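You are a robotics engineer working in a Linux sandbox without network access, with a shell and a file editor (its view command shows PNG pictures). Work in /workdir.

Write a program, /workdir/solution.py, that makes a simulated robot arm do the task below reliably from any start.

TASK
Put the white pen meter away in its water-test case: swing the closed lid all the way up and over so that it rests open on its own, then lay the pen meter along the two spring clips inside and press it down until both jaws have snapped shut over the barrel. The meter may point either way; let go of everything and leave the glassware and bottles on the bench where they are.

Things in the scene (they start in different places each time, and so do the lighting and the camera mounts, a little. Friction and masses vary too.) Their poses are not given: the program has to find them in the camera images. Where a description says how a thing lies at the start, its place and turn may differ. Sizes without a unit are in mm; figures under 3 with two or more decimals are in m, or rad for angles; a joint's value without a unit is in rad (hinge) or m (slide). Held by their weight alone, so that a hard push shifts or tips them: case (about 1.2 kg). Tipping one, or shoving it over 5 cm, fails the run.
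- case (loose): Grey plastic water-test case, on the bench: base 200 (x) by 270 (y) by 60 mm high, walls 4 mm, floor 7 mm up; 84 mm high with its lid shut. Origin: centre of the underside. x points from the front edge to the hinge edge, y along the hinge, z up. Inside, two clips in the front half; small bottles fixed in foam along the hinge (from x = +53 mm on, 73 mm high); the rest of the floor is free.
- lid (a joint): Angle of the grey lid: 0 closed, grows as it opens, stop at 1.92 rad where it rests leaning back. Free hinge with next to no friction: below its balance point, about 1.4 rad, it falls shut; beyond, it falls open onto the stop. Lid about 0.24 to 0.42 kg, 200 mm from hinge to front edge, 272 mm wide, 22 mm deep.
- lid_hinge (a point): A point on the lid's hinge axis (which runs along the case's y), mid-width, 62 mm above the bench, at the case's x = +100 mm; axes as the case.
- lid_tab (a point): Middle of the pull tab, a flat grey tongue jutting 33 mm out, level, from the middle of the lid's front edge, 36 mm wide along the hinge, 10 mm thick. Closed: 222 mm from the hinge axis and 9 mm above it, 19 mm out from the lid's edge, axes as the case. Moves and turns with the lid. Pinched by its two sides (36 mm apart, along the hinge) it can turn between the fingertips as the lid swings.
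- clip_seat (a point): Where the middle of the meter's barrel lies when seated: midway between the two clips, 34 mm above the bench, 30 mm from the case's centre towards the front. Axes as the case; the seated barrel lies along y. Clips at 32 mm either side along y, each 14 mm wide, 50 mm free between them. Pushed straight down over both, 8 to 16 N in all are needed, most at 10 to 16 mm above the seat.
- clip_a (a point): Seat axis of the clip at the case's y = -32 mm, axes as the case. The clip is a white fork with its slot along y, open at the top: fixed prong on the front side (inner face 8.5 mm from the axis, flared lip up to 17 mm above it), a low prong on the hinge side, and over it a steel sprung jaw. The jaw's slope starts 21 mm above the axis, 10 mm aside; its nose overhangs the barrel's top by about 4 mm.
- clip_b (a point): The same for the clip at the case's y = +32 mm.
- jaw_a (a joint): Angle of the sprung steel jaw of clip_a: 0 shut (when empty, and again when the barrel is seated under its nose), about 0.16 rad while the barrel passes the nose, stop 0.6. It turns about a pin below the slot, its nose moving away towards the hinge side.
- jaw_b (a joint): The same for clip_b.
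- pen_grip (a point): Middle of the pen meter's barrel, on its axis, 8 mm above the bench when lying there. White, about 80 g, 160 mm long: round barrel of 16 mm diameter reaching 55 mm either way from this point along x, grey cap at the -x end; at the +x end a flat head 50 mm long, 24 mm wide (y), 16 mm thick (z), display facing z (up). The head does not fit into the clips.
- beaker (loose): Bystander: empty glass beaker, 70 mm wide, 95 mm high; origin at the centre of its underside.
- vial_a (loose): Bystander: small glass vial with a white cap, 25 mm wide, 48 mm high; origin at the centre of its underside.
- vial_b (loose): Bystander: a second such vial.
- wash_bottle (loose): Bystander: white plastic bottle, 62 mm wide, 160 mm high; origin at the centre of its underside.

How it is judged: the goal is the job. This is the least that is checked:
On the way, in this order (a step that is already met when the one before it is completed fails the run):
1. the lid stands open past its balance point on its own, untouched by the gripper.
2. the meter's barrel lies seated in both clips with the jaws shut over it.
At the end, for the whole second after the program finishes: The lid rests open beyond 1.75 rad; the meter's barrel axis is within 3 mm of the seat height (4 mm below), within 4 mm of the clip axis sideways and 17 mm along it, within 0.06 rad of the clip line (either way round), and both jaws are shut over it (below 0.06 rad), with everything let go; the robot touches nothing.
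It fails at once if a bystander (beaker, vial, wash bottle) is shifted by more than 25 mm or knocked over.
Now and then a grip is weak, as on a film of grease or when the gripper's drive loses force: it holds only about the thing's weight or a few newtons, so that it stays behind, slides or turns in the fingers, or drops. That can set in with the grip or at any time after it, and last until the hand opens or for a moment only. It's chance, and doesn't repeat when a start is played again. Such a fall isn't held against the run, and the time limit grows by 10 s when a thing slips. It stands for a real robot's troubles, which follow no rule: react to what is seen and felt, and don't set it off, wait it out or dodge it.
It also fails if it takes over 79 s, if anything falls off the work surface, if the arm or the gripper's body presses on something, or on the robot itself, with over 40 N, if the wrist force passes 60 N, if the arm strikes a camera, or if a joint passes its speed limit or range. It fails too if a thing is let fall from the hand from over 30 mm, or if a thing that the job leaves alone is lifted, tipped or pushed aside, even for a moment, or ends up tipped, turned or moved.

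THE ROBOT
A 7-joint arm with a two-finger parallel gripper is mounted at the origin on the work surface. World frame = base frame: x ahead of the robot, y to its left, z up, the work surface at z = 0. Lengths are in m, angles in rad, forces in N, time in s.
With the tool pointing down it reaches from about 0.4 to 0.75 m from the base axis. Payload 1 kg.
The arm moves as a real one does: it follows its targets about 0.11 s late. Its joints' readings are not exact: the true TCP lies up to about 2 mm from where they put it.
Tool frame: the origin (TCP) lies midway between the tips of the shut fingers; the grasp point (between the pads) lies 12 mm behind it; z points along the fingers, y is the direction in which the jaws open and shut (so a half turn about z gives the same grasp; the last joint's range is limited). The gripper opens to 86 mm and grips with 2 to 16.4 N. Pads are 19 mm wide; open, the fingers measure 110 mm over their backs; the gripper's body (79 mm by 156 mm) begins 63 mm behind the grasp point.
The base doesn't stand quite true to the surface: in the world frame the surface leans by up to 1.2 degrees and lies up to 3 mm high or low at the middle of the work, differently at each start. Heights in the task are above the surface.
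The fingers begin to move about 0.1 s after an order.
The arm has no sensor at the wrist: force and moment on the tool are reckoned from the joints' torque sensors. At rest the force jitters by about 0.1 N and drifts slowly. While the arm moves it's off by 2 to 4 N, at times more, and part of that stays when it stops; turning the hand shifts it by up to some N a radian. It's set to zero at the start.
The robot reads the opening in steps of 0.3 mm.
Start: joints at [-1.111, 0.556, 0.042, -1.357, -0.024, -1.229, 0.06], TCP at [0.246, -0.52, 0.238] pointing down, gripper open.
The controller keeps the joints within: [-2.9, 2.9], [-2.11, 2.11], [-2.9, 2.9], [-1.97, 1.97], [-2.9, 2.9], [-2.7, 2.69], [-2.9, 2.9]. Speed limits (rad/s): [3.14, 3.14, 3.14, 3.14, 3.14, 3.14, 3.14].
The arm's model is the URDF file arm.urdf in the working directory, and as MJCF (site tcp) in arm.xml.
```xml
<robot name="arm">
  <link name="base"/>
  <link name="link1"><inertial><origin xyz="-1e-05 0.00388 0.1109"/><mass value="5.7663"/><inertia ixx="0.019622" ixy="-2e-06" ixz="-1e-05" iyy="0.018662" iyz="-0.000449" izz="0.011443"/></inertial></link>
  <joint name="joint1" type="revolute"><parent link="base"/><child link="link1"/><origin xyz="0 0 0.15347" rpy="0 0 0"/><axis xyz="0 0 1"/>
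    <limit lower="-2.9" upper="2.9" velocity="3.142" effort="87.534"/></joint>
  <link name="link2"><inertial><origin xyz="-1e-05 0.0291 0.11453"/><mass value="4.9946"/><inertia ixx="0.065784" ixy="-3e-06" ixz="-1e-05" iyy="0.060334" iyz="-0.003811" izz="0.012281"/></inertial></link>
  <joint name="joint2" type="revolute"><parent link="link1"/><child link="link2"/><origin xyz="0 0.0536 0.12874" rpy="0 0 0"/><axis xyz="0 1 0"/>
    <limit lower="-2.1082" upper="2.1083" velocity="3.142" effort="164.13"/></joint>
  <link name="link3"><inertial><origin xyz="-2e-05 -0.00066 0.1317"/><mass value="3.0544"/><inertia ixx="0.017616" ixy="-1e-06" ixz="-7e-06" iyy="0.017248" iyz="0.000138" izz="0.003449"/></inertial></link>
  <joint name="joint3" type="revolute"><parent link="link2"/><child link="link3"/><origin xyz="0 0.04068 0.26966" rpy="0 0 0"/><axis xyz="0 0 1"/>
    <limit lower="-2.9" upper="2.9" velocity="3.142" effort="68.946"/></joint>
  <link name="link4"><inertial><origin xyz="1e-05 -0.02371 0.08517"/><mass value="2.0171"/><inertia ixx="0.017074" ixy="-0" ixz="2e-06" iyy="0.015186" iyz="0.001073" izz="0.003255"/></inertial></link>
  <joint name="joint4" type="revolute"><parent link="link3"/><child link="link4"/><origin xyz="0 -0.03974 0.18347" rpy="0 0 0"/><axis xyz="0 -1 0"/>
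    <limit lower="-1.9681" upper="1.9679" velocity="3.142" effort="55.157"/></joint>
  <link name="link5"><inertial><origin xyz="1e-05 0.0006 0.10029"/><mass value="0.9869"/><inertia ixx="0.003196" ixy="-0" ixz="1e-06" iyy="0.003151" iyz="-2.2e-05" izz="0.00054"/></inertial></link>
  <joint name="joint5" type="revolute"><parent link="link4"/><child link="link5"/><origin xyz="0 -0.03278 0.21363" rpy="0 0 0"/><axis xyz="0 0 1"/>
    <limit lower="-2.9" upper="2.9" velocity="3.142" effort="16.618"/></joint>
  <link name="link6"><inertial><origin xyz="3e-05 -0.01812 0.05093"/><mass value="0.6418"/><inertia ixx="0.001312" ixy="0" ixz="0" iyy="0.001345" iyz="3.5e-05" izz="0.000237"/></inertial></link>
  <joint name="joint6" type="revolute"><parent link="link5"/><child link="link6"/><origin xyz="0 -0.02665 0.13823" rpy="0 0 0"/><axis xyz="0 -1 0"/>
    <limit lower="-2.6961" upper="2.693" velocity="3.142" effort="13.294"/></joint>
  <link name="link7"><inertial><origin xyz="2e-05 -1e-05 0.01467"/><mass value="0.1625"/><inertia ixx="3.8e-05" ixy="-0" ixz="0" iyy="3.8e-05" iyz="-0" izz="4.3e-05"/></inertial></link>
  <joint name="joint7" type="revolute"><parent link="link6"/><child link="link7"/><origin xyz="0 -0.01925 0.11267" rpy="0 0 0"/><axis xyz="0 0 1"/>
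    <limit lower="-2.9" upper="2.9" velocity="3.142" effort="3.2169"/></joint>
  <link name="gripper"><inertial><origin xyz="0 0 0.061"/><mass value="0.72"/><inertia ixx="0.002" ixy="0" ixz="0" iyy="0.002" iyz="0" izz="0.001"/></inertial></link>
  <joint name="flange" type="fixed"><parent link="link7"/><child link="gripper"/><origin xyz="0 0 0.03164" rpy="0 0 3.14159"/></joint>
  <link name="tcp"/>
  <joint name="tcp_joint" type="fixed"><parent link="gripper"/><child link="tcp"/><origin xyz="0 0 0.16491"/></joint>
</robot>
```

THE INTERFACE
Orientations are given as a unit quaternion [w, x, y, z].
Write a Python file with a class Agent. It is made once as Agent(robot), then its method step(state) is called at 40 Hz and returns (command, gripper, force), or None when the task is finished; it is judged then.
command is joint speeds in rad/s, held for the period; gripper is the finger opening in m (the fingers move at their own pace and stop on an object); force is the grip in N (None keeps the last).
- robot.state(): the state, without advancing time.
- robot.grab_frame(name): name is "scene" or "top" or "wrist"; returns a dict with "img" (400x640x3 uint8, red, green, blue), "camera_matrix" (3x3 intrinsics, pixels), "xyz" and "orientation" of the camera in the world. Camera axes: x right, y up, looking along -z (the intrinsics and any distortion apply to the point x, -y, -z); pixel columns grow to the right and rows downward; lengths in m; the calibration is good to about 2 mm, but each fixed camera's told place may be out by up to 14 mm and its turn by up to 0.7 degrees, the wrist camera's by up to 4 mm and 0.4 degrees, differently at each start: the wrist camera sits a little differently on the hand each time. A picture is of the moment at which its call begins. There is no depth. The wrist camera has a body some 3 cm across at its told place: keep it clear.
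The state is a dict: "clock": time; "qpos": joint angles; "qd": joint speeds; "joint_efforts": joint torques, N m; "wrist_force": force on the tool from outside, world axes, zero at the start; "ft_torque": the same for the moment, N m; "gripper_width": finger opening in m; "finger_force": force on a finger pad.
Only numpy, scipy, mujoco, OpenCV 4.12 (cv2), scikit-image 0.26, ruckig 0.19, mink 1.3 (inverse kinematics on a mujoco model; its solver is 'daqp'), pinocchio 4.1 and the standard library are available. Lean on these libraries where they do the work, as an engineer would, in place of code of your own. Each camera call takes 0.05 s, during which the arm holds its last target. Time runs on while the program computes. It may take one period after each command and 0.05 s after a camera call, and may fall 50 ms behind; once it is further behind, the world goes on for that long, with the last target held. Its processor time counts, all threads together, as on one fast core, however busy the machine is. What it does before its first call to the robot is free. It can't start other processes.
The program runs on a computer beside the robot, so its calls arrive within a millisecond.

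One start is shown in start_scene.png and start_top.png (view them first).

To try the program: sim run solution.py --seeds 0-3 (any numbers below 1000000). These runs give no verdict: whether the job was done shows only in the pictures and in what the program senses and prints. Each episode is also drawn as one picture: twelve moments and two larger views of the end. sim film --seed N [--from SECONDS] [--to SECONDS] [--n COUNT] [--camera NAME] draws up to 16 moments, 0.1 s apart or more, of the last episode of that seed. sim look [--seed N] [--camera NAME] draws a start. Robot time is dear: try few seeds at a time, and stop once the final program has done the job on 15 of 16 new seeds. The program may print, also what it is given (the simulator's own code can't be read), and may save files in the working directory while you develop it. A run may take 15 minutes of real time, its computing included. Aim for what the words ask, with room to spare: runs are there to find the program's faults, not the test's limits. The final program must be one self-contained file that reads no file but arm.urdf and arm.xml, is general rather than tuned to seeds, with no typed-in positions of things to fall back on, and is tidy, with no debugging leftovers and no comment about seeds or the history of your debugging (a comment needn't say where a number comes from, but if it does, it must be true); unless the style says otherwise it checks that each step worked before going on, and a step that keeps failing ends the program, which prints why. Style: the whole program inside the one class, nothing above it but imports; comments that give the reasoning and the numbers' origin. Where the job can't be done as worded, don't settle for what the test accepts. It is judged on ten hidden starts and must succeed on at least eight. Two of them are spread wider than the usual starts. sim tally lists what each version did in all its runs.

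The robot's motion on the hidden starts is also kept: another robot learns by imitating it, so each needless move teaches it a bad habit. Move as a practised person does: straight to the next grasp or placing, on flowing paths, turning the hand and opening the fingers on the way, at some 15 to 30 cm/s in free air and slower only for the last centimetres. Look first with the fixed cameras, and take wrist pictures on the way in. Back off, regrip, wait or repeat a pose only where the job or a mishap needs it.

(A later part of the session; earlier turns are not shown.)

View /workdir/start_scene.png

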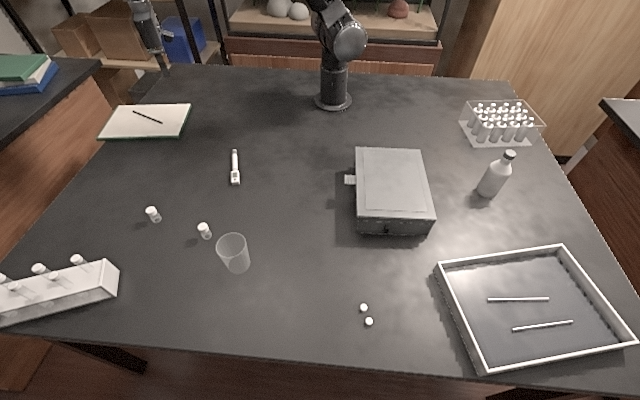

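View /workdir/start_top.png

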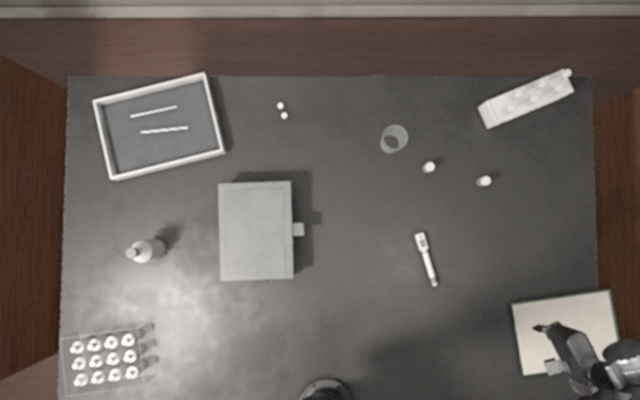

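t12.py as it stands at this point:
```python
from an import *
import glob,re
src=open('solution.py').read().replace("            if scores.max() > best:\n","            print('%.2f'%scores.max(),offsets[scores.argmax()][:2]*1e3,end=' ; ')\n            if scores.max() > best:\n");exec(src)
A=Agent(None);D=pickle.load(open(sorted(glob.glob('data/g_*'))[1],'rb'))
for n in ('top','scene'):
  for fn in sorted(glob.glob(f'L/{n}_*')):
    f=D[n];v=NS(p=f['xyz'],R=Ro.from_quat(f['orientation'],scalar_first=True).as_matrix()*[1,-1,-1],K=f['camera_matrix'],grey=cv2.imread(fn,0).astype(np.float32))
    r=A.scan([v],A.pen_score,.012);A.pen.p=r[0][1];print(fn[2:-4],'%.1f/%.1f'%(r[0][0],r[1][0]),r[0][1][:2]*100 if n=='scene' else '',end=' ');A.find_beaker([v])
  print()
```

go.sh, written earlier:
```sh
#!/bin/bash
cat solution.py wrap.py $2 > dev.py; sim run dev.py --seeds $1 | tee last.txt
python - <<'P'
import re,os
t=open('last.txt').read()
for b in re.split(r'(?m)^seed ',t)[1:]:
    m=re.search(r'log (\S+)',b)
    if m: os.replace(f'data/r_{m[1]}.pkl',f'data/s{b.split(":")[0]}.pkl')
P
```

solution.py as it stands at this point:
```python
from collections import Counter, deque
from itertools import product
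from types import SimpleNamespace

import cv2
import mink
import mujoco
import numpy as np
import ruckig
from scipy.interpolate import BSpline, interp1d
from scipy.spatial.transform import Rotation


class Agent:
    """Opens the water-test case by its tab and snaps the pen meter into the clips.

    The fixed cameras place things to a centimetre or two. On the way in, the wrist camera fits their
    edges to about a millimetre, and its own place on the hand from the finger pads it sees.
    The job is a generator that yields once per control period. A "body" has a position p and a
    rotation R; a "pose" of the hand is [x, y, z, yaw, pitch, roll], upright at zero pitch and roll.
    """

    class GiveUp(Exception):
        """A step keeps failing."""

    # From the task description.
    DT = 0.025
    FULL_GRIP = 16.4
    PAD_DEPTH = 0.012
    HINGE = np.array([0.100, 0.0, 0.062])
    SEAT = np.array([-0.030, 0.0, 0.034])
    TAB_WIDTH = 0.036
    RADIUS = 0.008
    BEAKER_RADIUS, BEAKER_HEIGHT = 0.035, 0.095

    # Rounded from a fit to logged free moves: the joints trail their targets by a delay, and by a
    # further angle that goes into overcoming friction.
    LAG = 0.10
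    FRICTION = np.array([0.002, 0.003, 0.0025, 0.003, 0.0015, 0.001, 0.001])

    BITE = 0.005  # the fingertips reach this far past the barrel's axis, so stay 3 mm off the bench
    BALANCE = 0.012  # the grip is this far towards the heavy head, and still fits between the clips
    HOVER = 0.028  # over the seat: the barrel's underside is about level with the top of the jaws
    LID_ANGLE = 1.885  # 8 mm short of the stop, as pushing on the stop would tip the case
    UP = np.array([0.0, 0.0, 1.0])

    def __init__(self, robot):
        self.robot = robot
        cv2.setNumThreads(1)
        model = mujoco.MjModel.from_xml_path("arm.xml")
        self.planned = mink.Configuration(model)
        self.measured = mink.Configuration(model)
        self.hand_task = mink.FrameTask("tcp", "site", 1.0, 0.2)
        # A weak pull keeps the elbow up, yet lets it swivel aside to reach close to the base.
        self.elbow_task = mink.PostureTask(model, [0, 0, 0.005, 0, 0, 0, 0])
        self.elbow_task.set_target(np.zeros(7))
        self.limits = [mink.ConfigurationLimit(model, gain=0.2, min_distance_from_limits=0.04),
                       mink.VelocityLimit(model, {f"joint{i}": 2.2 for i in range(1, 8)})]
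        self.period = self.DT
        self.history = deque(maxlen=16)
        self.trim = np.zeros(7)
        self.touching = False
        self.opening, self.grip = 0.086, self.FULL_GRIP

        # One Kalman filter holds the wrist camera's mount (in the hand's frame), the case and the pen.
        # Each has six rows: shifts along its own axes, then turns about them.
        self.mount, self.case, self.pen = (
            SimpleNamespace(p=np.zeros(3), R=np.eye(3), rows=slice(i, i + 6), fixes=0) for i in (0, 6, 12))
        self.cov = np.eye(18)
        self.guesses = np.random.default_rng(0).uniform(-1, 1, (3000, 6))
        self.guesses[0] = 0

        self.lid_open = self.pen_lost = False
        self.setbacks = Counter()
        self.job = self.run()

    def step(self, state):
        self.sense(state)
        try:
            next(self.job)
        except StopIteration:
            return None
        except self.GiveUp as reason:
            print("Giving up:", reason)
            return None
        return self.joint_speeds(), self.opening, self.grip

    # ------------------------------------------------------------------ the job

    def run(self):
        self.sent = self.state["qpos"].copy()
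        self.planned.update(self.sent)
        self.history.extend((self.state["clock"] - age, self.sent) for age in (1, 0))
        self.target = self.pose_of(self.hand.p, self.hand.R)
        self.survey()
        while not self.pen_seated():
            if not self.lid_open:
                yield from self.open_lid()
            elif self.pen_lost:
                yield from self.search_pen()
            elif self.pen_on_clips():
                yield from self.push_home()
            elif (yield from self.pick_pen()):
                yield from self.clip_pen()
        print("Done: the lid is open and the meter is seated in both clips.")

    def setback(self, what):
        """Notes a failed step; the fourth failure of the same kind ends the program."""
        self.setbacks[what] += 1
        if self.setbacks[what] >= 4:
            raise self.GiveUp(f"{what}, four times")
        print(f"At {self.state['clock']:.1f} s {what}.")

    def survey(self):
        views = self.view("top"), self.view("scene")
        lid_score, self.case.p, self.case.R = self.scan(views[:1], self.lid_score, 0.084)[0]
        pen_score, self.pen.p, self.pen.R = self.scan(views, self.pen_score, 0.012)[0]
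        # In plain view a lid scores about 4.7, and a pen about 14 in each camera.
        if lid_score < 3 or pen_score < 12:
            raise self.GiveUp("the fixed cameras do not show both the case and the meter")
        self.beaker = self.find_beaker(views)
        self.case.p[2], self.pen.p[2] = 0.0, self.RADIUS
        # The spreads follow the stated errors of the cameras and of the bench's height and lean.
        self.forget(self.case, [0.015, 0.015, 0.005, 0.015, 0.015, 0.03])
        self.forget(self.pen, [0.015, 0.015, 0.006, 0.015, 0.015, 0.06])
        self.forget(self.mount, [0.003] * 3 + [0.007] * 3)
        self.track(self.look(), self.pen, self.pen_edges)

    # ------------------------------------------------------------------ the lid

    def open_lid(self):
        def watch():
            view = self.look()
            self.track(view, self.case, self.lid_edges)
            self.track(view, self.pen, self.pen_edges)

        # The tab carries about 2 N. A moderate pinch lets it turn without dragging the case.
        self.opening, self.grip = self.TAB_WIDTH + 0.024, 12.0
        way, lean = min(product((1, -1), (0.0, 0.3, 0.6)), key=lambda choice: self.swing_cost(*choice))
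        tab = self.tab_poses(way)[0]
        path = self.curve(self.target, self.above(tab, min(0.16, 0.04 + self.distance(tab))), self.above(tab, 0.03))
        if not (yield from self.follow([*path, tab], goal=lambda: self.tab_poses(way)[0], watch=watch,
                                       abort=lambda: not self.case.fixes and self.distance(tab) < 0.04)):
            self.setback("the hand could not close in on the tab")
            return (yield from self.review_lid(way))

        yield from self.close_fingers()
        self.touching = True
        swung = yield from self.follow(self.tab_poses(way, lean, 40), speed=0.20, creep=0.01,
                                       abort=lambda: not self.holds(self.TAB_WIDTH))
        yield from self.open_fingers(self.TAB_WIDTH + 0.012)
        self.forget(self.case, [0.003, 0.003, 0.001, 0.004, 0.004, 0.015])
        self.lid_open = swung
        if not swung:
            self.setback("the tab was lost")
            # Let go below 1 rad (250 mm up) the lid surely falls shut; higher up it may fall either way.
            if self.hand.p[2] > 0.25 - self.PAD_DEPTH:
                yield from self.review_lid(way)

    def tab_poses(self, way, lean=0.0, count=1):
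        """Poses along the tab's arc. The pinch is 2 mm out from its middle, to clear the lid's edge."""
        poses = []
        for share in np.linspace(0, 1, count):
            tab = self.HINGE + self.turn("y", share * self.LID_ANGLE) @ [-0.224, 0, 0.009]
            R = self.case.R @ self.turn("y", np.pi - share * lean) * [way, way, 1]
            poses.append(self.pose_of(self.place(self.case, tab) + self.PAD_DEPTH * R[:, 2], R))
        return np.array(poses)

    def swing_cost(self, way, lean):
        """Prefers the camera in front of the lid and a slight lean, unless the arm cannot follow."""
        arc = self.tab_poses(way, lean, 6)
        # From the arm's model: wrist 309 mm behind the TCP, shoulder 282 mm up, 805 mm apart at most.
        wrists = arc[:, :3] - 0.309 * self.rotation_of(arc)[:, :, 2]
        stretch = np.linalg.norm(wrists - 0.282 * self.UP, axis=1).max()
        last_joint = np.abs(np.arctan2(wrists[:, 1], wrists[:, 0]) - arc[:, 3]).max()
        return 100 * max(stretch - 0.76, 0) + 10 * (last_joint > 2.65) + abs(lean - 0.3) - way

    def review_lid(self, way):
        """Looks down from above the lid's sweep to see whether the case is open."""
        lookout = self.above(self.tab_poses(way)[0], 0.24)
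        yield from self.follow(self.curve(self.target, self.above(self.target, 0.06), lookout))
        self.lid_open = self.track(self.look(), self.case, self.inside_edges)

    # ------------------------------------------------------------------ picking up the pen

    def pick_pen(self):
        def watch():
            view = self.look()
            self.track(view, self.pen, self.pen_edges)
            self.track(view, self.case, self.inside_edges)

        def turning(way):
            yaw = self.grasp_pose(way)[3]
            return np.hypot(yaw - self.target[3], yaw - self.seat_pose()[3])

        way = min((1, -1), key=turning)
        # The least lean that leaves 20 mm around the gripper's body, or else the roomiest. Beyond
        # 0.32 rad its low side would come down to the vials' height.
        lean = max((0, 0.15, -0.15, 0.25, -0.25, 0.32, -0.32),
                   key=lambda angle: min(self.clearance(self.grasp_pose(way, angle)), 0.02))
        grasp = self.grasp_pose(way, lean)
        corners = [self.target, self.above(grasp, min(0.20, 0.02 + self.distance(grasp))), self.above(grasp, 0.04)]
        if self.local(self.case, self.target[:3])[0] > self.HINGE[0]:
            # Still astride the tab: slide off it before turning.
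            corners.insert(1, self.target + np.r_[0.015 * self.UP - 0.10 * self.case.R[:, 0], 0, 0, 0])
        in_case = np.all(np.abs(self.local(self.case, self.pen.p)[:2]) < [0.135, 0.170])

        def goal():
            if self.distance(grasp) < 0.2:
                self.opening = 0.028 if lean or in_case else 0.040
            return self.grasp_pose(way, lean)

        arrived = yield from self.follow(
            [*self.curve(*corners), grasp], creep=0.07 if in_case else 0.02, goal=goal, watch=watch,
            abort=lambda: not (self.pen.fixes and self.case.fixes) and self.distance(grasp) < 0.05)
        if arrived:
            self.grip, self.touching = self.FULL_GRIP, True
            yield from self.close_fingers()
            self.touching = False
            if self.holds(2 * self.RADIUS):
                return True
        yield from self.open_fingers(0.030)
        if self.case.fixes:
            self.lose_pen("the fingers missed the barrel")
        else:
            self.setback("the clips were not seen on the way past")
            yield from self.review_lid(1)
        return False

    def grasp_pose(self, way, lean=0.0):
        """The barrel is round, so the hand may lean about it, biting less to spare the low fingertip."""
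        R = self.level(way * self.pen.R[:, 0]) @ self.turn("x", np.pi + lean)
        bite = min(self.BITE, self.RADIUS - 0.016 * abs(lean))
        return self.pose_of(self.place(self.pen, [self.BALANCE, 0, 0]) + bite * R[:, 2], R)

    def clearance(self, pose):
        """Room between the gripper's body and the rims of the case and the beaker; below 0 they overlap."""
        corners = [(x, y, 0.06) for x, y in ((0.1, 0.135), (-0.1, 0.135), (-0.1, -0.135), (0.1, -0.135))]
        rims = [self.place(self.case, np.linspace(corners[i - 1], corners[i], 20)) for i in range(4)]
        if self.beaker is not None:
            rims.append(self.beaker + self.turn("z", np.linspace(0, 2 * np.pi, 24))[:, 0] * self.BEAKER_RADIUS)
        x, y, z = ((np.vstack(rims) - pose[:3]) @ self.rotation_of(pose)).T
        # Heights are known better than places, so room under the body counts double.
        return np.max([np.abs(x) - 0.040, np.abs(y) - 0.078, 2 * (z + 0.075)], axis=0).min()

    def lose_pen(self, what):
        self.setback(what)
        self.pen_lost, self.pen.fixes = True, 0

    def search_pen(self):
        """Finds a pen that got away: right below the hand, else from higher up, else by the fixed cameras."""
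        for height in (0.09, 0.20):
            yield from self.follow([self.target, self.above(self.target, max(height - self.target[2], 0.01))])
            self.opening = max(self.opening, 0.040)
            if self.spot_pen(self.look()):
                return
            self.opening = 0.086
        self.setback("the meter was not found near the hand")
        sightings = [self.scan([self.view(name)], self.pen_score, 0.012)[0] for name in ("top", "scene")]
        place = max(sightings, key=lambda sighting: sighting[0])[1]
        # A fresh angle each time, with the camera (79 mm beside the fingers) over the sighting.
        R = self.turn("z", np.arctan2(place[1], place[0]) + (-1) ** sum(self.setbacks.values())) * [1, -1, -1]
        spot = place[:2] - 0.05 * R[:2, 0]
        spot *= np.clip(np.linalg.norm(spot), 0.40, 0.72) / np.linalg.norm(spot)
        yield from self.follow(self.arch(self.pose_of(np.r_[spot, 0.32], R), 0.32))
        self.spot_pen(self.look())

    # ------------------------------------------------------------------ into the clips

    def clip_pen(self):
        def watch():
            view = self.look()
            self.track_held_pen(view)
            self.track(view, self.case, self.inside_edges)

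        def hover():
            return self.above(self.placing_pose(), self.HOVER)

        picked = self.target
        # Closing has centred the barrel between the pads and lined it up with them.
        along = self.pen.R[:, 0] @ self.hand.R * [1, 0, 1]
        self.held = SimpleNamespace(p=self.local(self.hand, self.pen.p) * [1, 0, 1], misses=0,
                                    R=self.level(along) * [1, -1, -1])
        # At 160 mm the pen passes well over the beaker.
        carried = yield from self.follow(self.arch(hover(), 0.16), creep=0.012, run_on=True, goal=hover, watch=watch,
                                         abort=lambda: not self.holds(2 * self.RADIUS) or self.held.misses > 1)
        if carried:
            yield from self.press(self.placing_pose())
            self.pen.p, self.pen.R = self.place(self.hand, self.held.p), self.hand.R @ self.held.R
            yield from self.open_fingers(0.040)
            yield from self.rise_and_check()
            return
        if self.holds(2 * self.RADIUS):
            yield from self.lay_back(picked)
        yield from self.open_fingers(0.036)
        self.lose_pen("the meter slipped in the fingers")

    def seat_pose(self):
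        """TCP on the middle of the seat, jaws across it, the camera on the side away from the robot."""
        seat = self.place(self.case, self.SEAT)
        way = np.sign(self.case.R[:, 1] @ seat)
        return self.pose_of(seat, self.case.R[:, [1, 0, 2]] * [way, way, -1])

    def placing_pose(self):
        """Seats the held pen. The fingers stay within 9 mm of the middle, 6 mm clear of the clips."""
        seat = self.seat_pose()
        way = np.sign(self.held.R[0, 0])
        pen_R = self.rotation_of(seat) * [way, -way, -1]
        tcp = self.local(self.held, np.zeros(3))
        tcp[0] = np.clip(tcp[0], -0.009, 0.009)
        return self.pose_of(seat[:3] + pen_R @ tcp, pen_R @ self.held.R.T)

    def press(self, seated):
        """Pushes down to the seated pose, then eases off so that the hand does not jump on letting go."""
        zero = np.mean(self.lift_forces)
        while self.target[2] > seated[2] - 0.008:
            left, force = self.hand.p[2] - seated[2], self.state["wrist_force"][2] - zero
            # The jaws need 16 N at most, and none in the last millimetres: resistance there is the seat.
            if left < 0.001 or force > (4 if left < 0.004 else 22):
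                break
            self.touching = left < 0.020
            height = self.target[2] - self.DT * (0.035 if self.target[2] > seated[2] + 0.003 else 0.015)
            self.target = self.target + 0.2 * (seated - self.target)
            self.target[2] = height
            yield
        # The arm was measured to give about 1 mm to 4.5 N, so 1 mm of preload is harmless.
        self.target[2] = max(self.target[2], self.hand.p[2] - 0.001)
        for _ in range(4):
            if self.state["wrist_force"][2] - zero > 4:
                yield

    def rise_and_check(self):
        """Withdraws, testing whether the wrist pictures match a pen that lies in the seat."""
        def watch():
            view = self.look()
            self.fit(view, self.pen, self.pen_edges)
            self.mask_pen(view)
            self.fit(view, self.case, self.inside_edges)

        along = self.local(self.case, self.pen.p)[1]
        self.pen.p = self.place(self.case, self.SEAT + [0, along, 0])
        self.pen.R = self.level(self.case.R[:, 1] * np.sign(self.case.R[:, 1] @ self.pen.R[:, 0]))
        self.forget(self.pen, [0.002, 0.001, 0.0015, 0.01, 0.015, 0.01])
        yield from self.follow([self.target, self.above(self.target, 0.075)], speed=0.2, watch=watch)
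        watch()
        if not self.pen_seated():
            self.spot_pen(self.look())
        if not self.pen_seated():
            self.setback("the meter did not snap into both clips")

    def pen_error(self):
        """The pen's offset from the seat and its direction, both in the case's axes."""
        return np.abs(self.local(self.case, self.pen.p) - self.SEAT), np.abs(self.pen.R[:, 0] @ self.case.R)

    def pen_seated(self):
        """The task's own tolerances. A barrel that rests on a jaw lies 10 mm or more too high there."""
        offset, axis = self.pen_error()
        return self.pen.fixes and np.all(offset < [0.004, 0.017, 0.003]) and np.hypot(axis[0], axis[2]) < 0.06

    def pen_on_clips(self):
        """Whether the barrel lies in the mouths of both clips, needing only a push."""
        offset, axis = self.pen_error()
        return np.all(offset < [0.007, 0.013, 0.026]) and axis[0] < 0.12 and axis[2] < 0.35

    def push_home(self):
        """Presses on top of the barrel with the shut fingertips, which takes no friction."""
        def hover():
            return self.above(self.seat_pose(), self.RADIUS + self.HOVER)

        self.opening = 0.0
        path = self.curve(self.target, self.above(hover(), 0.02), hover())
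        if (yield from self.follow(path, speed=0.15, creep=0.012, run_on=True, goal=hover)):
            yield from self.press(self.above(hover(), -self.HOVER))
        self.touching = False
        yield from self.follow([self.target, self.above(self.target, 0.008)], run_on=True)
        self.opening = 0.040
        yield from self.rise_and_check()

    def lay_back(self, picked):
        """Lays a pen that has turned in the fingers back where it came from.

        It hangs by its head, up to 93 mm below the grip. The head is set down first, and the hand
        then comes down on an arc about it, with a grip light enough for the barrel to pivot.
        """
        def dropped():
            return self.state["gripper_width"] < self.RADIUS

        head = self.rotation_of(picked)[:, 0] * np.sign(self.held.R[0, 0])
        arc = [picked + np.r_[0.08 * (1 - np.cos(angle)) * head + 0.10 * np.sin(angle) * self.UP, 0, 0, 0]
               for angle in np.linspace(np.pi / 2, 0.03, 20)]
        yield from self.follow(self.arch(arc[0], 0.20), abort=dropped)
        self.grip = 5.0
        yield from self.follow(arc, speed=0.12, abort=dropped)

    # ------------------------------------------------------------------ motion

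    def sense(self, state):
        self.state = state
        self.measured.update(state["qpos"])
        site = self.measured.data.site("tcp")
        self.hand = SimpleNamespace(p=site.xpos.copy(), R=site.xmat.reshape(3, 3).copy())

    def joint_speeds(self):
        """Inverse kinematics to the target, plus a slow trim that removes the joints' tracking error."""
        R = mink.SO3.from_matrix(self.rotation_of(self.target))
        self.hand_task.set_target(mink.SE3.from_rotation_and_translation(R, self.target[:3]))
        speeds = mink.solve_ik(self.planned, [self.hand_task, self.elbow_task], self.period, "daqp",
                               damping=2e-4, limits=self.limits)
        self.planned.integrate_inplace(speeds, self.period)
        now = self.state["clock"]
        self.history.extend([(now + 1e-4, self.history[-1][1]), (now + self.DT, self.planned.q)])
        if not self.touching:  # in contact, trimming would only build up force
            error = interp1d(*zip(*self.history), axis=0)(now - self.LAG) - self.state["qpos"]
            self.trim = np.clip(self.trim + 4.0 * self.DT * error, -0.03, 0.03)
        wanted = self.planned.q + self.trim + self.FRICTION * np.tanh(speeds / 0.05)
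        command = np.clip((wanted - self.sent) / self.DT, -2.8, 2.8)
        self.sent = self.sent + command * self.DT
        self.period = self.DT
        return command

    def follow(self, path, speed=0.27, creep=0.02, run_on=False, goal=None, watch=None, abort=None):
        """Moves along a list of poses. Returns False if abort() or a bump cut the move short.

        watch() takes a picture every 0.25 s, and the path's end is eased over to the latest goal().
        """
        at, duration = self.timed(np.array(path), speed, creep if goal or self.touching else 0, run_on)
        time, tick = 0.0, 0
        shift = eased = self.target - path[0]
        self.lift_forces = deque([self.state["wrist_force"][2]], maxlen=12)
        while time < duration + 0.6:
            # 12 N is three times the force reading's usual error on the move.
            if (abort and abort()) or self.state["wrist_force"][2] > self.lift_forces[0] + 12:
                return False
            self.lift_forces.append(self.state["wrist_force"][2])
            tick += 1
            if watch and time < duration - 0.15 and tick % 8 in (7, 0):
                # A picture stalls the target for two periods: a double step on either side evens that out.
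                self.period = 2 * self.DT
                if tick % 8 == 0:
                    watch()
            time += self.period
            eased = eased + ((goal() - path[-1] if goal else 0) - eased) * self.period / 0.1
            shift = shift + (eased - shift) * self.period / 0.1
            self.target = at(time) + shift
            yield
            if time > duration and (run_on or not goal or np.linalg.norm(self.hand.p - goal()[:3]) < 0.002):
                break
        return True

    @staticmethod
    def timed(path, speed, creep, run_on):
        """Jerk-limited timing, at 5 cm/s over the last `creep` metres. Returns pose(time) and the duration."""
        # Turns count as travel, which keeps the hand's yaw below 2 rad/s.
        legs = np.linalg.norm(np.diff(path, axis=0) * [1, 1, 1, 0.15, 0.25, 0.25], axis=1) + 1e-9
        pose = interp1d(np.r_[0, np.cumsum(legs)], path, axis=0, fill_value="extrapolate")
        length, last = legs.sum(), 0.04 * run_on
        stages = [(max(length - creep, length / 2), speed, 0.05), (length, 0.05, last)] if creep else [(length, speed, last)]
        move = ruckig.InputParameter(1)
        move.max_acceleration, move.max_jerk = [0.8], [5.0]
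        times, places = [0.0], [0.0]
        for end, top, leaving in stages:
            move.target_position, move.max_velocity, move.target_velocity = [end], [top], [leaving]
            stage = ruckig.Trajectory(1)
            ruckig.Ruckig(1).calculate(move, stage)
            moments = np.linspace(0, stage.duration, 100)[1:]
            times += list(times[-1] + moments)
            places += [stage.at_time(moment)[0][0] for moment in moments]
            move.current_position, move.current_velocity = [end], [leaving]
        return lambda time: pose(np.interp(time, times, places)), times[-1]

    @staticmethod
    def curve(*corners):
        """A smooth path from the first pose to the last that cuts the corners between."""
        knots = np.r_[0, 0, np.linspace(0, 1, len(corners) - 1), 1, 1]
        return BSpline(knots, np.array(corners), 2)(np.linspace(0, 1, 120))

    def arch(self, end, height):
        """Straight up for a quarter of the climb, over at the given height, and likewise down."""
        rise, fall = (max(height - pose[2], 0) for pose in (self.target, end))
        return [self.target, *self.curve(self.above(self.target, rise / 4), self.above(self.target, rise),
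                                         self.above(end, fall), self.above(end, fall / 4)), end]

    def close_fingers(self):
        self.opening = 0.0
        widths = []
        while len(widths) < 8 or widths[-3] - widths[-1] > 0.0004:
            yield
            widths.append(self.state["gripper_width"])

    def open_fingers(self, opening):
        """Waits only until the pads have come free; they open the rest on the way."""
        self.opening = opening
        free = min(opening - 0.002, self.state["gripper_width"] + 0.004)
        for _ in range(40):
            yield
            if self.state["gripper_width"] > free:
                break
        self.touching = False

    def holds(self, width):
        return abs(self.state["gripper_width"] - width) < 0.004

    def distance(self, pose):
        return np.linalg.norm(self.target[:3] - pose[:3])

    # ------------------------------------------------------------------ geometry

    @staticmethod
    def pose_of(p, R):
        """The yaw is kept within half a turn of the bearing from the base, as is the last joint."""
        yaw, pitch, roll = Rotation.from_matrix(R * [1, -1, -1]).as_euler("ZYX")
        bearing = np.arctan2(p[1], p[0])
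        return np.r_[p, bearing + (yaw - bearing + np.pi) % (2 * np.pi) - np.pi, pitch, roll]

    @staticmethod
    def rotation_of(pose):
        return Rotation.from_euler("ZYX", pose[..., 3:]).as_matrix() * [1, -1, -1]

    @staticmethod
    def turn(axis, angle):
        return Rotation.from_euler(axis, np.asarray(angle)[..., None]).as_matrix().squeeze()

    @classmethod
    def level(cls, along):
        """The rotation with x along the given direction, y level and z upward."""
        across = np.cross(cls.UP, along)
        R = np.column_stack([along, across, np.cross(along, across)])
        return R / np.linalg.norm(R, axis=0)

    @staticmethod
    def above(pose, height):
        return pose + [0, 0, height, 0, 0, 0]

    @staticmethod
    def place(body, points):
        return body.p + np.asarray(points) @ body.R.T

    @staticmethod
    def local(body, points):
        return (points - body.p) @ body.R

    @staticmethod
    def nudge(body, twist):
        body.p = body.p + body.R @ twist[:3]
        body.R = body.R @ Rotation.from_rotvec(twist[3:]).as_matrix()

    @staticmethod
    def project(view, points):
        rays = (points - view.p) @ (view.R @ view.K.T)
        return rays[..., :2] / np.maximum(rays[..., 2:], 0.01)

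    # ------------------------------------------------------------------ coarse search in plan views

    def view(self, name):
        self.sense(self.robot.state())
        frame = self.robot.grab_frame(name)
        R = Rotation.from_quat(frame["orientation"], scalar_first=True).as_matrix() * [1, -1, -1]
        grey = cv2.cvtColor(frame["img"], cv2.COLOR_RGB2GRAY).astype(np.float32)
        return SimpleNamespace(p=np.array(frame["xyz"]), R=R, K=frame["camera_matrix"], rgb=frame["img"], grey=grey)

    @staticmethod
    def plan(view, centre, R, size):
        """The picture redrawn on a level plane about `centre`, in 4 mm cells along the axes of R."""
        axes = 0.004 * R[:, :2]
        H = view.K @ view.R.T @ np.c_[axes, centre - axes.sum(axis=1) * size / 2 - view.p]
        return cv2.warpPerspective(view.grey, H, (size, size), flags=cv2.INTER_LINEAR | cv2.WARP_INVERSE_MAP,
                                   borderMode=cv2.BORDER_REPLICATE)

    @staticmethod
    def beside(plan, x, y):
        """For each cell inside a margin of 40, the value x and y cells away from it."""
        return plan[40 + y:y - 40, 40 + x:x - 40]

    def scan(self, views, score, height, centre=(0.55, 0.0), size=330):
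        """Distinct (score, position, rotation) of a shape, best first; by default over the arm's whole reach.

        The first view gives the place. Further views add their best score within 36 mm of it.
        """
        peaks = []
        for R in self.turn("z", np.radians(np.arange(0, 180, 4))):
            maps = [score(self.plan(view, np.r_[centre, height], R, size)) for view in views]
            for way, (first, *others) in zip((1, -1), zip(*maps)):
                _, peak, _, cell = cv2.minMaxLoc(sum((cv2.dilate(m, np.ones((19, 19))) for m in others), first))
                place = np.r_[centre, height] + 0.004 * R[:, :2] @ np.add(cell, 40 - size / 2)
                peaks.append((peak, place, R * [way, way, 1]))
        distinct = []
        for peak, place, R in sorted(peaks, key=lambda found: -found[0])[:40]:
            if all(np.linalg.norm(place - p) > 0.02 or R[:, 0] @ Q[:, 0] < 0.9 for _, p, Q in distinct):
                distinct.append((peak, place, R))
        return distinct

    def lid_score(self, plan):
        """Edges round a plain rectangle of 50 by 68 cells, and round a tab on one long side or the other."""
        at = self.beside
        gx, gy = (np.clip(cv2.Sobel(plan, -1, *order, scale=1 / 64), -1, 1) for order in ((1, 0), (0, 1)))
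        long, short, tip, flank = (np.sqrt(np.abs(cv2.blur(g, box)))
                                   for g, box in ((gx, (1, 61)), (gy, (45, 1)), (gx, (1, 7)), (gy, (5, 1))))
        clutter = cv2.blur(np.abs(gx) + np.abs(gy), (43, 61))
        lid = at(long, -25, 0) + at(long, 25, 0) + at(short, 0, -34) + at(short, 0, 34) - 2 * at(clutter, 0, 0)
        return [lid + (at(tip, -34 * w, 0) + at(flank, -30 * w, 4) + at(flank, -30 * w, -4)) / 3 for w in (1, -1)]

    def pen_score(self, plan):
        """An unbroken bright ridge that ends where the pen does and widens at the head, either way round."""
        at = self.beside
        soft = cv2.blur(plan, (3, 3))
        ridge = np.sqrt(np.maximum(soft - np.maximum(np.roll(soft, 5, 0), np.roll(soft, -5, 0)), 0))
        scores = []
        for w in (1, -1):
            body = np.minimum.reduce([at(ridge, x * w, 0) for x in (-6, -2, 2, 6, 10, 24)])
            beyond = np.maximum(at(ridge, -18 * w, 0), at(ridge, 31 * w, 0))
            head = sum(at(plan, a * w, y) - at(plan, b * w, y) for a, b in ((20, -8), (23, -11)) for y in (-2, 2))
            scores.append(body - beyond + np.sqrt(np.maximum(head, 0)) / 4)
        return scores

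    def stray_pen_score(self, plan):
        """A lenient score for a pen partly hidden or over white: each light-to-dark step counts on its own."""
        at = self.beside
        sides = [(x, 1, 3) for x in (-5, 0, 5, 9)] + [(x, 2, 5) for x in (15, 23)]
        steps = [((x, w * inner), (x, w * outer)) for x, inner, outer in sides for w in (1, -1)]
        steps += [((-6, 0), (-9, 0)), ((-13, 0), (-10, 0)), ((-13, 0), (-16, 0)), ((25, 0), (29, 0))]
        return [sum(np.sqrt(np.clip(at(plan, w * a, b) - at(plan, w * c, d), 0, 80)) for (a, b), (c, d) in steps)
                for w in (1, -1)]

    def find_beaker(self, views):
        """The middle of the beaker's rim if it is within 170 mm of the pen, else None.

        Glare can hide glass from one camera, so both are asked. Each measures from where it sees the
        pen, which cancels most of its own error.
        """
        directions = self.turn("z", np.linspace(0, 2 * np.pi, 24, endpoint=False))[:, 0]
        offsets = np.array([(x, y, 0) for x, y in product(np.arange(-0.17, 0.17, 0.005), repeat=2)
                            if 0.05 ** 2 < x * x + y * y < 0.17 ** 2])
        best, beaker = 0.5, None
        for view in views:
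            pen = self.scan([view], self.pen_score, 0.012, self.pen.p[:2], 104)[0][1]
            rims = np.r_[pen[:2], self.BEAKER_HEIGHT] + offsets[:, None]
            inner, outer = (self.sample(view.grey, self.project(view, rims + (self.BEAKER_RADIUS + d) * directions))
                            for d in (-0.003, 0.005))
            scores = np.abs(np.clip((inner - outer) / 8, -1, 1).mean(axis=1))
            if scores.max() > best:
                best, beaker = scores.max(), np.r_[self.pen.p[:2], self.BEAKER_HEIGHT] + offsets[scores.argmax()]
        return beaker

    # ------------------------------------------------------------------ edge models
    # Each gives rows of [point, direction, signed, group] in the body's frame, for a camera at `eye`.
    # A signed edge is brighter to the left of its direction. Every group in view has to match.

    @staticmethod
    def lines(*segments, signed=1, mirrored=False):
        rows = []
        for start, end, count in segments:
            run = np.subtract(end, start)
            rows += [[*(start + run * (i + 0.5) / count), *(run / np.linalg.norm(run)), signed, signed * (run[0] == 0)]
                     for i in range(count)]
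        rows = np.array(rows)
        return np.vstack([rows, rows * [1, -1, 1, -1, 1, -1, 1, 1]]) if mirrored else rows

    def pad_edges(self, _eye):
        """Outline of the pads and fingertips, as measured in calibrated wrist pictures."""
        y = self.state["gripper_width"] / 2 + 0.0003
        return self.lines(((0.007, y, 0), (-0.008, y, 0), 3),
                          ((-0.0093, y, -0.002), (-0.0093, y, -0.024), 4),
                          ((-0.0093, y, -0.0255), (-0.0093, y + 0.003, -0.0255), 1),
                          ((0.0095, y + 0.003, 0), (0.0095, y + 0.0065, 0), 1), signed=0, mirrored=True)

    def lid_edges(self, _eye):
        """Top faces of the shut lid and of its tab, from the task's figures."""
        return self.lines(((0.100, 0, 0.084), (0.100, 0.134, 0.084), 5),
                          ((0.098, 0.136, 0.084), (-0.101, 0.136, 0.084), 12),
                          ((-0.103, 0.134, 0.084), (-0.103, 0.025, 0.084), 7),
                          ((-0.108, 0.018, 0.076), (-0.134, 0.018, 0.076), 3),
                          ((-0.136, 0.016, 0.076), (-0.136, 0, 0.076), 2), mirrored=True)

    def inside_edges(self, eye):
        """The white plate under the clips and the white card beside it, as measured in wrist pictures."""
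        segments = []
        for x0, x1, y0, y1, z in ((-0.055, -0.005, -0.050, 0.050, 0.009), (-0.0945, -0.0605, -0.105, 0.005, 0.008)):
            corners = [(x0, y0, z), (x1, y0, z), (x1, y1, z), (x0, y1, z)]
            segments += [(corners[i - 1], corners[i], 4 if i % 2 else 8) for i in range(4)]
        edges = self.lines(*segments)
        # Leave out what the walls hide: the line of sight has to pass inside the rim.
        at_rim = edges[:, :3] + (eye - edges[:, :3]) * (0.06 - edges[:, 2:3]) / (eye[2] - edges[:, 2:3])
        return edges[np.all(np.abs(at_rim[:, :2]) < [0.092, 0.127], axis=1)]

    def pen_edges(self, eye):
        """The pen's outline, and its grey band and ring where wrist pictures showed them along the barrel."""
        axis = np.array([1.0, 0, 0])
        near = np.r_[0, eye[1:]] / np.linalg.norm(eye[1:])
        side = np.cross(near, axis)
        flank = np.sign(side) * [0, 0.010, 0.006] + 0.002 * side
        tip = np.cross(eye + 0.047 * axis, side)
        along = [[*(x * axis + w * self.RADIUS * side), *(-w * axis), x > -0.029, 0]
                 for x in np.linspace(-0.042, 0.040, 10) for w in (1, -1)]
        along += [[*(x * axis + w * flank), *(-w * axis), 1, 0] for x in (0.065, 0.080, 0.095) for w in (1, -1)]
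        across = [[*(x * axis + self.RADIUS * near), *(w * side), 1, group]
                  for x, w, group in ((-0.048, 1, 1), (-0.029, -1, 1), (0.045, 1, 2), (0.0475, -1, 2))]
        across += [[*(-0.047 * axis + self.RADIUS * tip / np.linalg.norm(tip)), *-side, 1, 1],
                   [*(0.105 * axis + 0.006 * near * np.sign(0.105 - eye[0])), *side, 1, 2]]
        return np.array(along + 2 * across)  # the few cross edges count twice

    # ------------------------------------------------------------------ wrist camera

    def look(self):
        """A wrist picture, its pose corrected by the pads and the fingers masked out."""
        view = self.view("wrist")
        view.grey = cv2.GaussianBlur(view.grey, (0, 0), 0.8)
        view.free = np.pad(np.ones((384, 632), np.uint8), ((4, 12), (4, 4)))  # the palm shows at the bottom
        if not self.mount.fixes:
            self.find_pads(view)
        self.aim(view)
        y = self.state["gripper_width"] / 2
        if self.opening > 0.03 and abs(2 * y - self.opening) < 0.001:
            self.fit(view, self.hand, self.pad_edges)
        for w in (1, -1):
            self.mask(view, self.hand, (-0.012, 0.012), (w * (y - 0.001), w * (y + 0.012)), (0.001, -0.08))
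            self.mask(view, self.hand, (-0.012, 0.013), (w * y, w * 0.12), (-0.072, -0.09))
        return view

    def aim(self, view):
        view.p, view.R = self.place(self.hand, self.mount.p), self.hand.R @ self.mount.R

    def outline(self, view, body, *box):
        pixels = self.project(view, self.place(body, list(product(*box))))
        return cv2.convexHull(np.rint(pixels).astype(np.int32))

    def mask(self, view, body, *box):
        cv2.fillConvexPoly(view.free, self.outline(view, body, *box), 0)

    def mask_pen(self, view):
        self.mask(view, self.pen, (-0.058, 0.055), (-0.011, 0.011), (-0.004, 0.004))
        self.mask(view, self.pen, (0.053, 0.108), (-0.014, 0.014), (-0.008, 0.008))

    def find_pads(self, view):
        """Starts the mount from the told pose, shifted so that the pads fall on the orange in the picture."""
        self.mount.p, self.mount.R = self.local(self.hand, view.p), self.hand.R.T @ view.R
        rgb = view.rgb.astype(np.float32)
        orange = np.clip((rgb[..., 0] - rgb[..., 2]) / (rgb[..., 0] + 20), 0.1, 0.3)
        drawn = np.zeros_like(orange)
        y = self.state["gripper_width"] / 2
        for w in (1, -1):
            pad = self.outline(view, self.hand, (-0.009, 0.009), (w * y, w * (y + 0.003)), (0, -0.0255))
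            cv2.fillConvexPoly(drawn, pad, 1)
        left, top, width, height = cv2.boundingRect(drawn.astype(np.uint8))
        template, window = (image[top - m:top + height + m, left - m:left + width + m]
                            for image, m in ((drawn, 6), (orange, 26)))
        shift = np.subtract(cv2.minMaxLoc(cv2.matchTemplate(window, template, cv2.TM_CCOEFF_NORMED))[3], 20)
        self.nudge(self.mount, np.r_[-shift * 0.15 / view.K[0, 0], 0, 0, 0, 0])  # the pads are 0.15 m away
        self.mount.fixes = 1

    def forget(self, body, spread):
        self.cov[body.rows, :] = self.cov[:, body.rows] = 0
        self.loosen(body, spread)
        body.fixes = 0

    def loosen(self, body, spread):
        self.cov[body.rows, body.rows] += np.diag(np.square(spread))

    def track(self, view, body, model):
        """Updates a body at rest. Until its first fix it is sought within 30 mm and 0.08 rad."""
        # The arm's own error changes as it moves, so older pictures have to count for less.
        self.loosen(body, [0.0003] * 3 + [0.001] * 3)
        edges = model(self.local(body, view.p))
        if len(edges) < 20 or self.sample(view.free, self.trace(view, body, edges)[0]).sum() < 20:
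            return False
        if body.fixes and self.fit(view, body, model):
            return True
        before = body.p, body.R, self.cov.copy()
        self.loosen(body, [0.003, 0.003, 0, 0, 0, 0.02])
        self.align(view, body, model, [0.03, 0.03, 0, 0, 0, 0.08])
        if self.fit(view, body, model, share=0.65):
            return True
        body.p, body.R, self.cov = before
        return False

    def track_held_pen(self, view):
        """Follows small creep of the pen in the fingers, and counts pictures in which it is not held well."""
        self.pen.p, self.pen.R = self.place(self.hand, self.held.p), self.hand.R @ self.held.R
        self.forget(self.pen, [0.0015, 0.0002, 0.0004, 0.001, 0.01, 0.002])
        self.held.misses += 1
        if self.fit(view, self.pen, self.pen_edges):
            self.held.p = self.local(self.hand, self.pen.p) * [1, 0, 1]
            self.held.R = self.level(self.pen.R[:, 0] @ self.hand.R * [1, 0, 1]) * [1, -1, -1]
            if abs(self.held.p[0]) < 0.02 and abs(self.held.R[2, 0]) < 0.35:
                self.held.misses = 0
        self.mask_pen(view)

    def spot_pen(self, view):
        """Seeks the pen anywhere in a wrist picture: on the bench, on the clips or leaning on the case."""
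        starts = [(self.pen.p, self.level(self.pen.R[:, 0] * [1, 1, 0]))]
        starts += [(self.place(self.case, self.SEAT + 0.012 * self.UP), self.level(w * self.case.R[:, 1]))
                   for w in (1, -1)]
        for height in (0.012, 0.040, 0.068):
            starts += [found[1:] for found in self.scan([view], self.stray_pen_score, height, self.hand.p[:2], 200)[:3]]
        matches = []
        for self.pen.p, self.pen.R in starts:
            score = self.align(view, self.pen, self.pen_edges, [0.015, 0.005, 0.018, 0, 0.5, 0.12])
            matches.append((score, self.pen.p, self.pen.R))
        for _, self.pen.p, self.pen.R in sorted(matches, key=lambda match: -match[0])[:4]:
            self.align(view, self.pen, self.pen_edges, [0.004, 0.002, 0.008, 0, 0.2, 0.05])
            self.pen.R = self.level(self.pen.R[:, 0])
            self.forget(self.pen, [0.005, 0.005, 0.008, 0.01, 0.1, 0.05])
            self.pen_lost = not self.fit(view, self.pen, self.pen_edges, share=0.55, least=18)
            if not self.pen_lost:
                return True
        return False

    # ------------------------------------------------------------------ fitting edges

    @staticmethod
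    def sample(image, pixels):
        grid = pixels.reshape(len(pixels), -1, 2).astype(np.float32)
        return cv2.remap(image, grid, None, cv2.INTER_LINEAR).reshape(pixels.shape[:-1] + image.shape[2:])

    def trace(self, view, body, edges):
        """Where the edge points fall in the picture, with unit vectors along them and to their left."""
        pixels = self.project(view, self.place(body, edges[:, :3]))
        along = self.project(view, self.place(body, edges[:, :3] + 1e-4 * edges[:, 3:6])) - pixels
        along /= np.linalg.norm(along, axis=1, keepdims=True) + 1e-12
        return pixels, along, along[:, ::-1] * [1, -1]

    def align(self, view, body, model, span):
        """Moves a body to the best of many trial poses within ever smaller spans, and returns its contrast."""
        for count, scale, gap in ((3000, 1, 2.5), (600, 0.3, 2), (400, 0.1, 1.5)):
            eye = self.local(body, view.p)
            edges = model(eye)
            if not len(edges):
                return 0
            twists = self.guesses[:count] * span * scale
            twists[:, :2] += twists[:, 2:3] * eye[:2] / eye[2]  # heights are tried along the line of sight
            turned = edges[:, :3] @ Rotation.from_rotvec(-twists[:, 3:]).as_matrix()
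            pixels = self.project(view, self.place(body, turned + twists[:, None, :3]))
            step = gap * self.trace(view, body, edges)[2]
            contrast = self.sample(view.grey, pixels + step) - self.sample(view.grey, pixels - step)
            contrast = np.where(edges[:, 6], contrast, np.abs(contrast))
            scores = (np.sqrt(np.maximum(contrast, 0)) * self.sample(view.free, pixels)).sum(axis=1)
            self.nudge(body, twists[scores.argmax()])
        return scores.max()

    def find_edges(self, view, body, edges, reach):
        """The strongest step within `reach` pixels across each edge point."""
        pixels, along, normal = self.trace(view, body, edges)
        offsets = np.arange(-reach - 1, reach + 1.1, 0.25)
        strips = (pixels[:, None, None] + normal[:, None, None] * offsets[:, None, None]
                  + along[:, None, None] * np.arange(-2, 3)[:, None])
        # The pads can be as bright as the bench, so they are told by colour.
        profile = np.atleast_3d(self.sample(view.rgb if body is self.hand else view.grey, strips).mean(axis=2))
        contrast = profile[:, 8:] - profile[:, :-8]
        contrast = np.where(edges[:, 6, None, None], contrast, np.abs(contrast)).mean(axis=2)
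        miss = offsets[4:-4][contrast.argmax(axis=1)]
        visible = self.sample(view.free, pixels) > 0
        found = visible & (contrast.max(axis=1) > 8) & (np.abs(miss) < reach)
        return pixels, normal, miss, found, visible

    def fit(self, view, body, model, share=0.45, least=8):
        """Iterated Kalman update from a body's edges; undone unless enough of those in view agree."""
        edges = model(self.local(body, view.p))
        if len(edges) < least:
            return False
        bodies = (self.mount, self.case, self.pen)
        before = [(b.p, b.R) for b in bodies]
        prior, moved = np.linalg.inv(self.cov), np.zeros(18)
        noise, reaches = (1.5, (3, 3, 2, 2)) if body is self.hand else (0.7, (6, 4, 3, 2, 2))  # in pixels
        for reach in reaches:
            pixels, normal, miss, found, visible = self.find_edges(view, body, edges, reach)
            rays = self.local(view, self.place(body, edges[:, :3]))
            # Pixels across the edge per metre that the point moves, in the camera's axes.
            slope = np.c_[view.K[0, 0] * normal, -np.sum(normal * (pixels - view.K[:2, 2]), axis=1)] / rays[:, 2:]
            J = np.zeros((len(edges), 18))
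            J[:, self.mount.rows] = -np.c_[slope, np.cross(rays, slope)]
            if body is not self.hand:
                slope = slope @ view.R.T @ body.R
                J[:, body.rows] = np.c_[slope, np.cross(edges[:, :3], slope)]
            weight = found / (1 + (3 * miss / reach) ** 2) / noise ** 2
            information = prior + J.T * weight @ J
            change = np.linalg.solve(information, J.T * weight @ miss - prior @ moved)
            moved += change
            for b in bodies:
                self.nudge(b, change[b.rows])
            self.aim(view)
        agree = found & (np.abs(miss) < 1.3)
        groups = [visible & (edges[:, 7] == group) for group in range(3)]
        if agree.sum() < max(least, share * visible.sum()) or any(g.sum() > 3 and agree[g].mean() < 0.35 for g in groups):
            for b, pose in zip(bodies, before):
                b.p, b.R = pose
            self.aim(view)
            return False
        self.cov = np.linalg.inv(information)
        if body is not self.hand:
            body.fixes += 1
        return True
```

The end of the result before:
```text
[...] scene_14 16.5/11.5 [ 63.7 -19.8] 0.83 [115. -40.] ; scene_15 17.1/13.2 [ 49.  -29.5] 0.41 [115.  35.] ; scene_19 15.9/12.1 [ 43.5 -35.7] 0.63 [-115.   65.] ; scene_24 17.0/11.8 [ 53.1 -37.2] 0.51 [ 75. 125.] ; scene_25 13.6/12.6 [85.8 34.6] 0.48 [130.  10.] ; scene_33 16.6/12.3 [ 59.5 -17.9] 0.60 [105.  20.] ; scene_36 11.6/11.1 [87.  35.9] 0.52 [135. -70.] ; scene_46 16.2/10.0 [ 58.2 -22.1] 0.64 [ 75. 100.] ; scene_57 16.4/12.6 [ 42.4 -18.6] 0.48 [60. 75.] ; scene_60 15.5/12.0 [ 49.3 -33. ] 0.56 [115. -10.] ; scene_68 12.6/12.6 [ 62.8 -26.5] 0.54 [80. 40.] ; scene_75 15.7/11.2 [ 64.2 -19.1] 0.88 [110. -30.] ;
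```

```bash
cd /workdir; python - <<'E'
s=open('solution.py').read()
s=s.replace('''            inner, outer = (self.sample(view.grey, self.project(view, rims + (self.BEAKER_RADIUS + d) * directions))
                            for d in (-0.003, 0.005))
            scores = np.abs(np.clip((inner - outer) / 8, -1, 1).mean(axis=1))
''','''            inner, outer, bench = (
                self.sample(view.grey, self.project(view, rims + (self.BEAKER_RADIUS + d) * directions))
                for d in (-0.003, 0.005, 0.013))
            # A step at the rim counts only by what it exceeds the bench's own shading.
            step = np.sign(inner - outer) * np.clip((np.abs(inner - outer) - np.abs(outer - bench)) / 6, 0, 1)
            scores = np.abs(step.mean(axis=1))
''').replace("best, beaker = 0.5, None","best, beaker = 0.55, None")
s=s.replace('''        The first view gives the place. Further views add their best score within 36 mm of it.
''','''        The first view gives the place. A further view may have the shape hidden, so it only adds what
        it scores within 36 mm of there beyond 13, about the most that the clutter scores as a pen.
''').replace('''                _, peak, _, cell = cv2.minMaxLoc(sum((cv2.dilate(m, np.ones((19, 19))) for m in others), first))
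''','''                support = sum(np.maximum(cv2.dilate(other, np.ones((19, 19))) - 13, 0) for other in others)
                _, peak, _, cell = cv2.minMaxLoc(first + support)
''').replace("a pen about 14 in each camera.","a pen about 15.").replace("pen_score < 12","pen_score < 9")
open('solution.py','w').write(s)
E
python t12.py | tr ';' '\n' | awk '$3>0.45 || /scene/' | tr '\n' ';'; ./go.sh 1-3
```

```text
 top_13 14.4/10.1  0.53 [ 25. 105.] ; top_14 14.9/11.6  0.50 [-35.  50.] ; top_16 14.5/11.2  0.97 [ 95. 110.] ; top_17 14.6/10.9  0.47 [ 15. 160.] ; top_21 15.1/11.1  0.46 [-10. 150.] ; top_25 14.7/9.5  0.80 [135.  30.] ; top_27 14.9/11.5  0.83 [150.   0.] ; top_28 15.3/12.6  0.50 [140.  50.] ; top_31 15.8/11.3  0.83 [95. 95.] ; top_33 15.0/10.5  0.69 [110.  15.] ; top_34 14.8/11.8  0.47 [10. 95.] ; top_35 15.2/10.9  0.49 [-60.  75.] ; top_36 14.2/10.9  0.57 [-110.  105.] ; top_37 14.6/10.6  0.66 [-80. 110.] ; top_40 14.3/10.3  0.49 [ 50. 160.] ; top_42 15.0/9.2  0.73 [140.  45.] ; top_46 15.7/10.2  0.79 [110.  20.] ; top_47 15.2/10.1  0.47 [115.  75.] ; top_50 13.9/11.8  0.50 [60. 65.] ; top_51 14.4/10.5  0.46 [50. 75.] ; top_52 15.1/9.0  0.83 [ 50. 130.] ; top_53 14.1/10.1  0.97 [165.  10.] ; top_56 15.3/10.8  0.46 [-160.  -10.] ; top_57 15.3/11.3  0.71 [ 65. 115.] ; top_60 10.9/9.4  0.47 [ 40. -40.] ; top_61 15.1/13.1  0.60 [-85.  40.] ; top_62 13.6/11.1  0.50 [-35.  75.] ; top_64 15.1/12.0  0.63 [ 15. 145.] ; top_66 14.6/11.2  0.79 [150.  30.] ; top_67 14.9/10.4  0.78 [155.  10.] ; top_68 14.4/11.9  0.89 [75. 45.] ; top_69 14.5/9.7  0.74 [125.  25.] ; top_72 14.4/10.7  0.47 [ -5. 155.] ; top_74 15.0/10.6  0.61 [105. 110.] ; top_75 15.3/10.1  0.84 [100. -30.] ;scene_14 16.5/11.5 [ 63.7 -19.8] 0.57 [115. -35.] ; scene_15 17.1/13.2 [ 49.  -29.5] 0.38 [110.  30.] ; scene_19 15.9/12.1 [ 43.5 -35.7] 0.47 [ 65. 110.] ; scene_24 17.0/11.8 [ 53.1 -37.2] 0.42 [ 75. 125.] ; scene_25 13.6/12.6 [85.8 34.6] 0.43 [-45. -35.] ; scene_33 16.6/12.3 [ 59.5 -17.9] 0.45 [115.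  15.] ; scene_36 11.6/11.1 [87.  35.9] 0.43 [-65. -45.] ; scene_46 16.2/10.0 [ 58.2 -22.1] 0.59 [125.  15.] ; scene_57 16.4/12.6 [ 42.4 -18.6] 0.38 [   0. -160.] ; scene_60 15.5/12.0 [ 49.3 -33. ] 0.46 [ -50. -150.] ; scene_68 12.6/12.6 [ 62.8 -26.5] 0.47 [80. 35.] ; scene_75 15.7/11.2 [ 64.2 -19.1] 0.63 [105. -30.] ;seed 1: ran (18.52 s, 0.44 s of it while the program computed)
  peaks (forces smoothed over 0.04 s; joint_speed as a share of its limit): {'wrist_N': 10.48, 'joint_speed': 0.53}
  printed:
    At 6.9 s the tab was lost.
    Done: the lid is open and the meter is seated in both clips.
    pen-seat [-0.7  3.1 -0.9] [0.006 1.    0.025] fixes 3 beaker None
    log 17135.513
seed 2: ran (17.62 s, 0.3 s of it while the program computed)
  peaks (forces smoothed over 0.04 s; joint_speed as a share of its limit): {'wrist_N': 9.9, 'joint_speed': 0.47}
  printed:
    Done: the lid is open and the meter is seated in both clips.
    pen-seat [-0.7  5.6 -1.3] [0.001 1.    0.024] fixes 3 beaker None
    log 17135.513
seed 3: ran (20.45 s, 0.53 s of it while the program computed)
  peaks (forces smoothed over 0.04 s; joint_speed as a share of its limit): {'wrist_N': 8.1, 'joint_speed': 0.4}
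  printed:
    At 16.0 s the meter did not snap into both clips.
    Done: the lid is open and the meter is seated in both clips.
    pen-seat [-0.9  1.6 -0. ] [0.002 1.    0.031] fixes 3 beaker None
    log 17135.513
seed 1 drawn, picture: /workdir/pics/film_8_1.png
seed 2 drawn, picture: /workdir/pics/film_8_2.png
seed 3 drawn, picture: /workdir/pics/film_8_3.png
3 run
Traceback (most recent call last):
  File "<stdin>", line 5, in <module>
FileNotFoundError: [Errno 2] No such file or directory: 'data/r_17135.513.pkl' -> 'data/s2.pkl'
```

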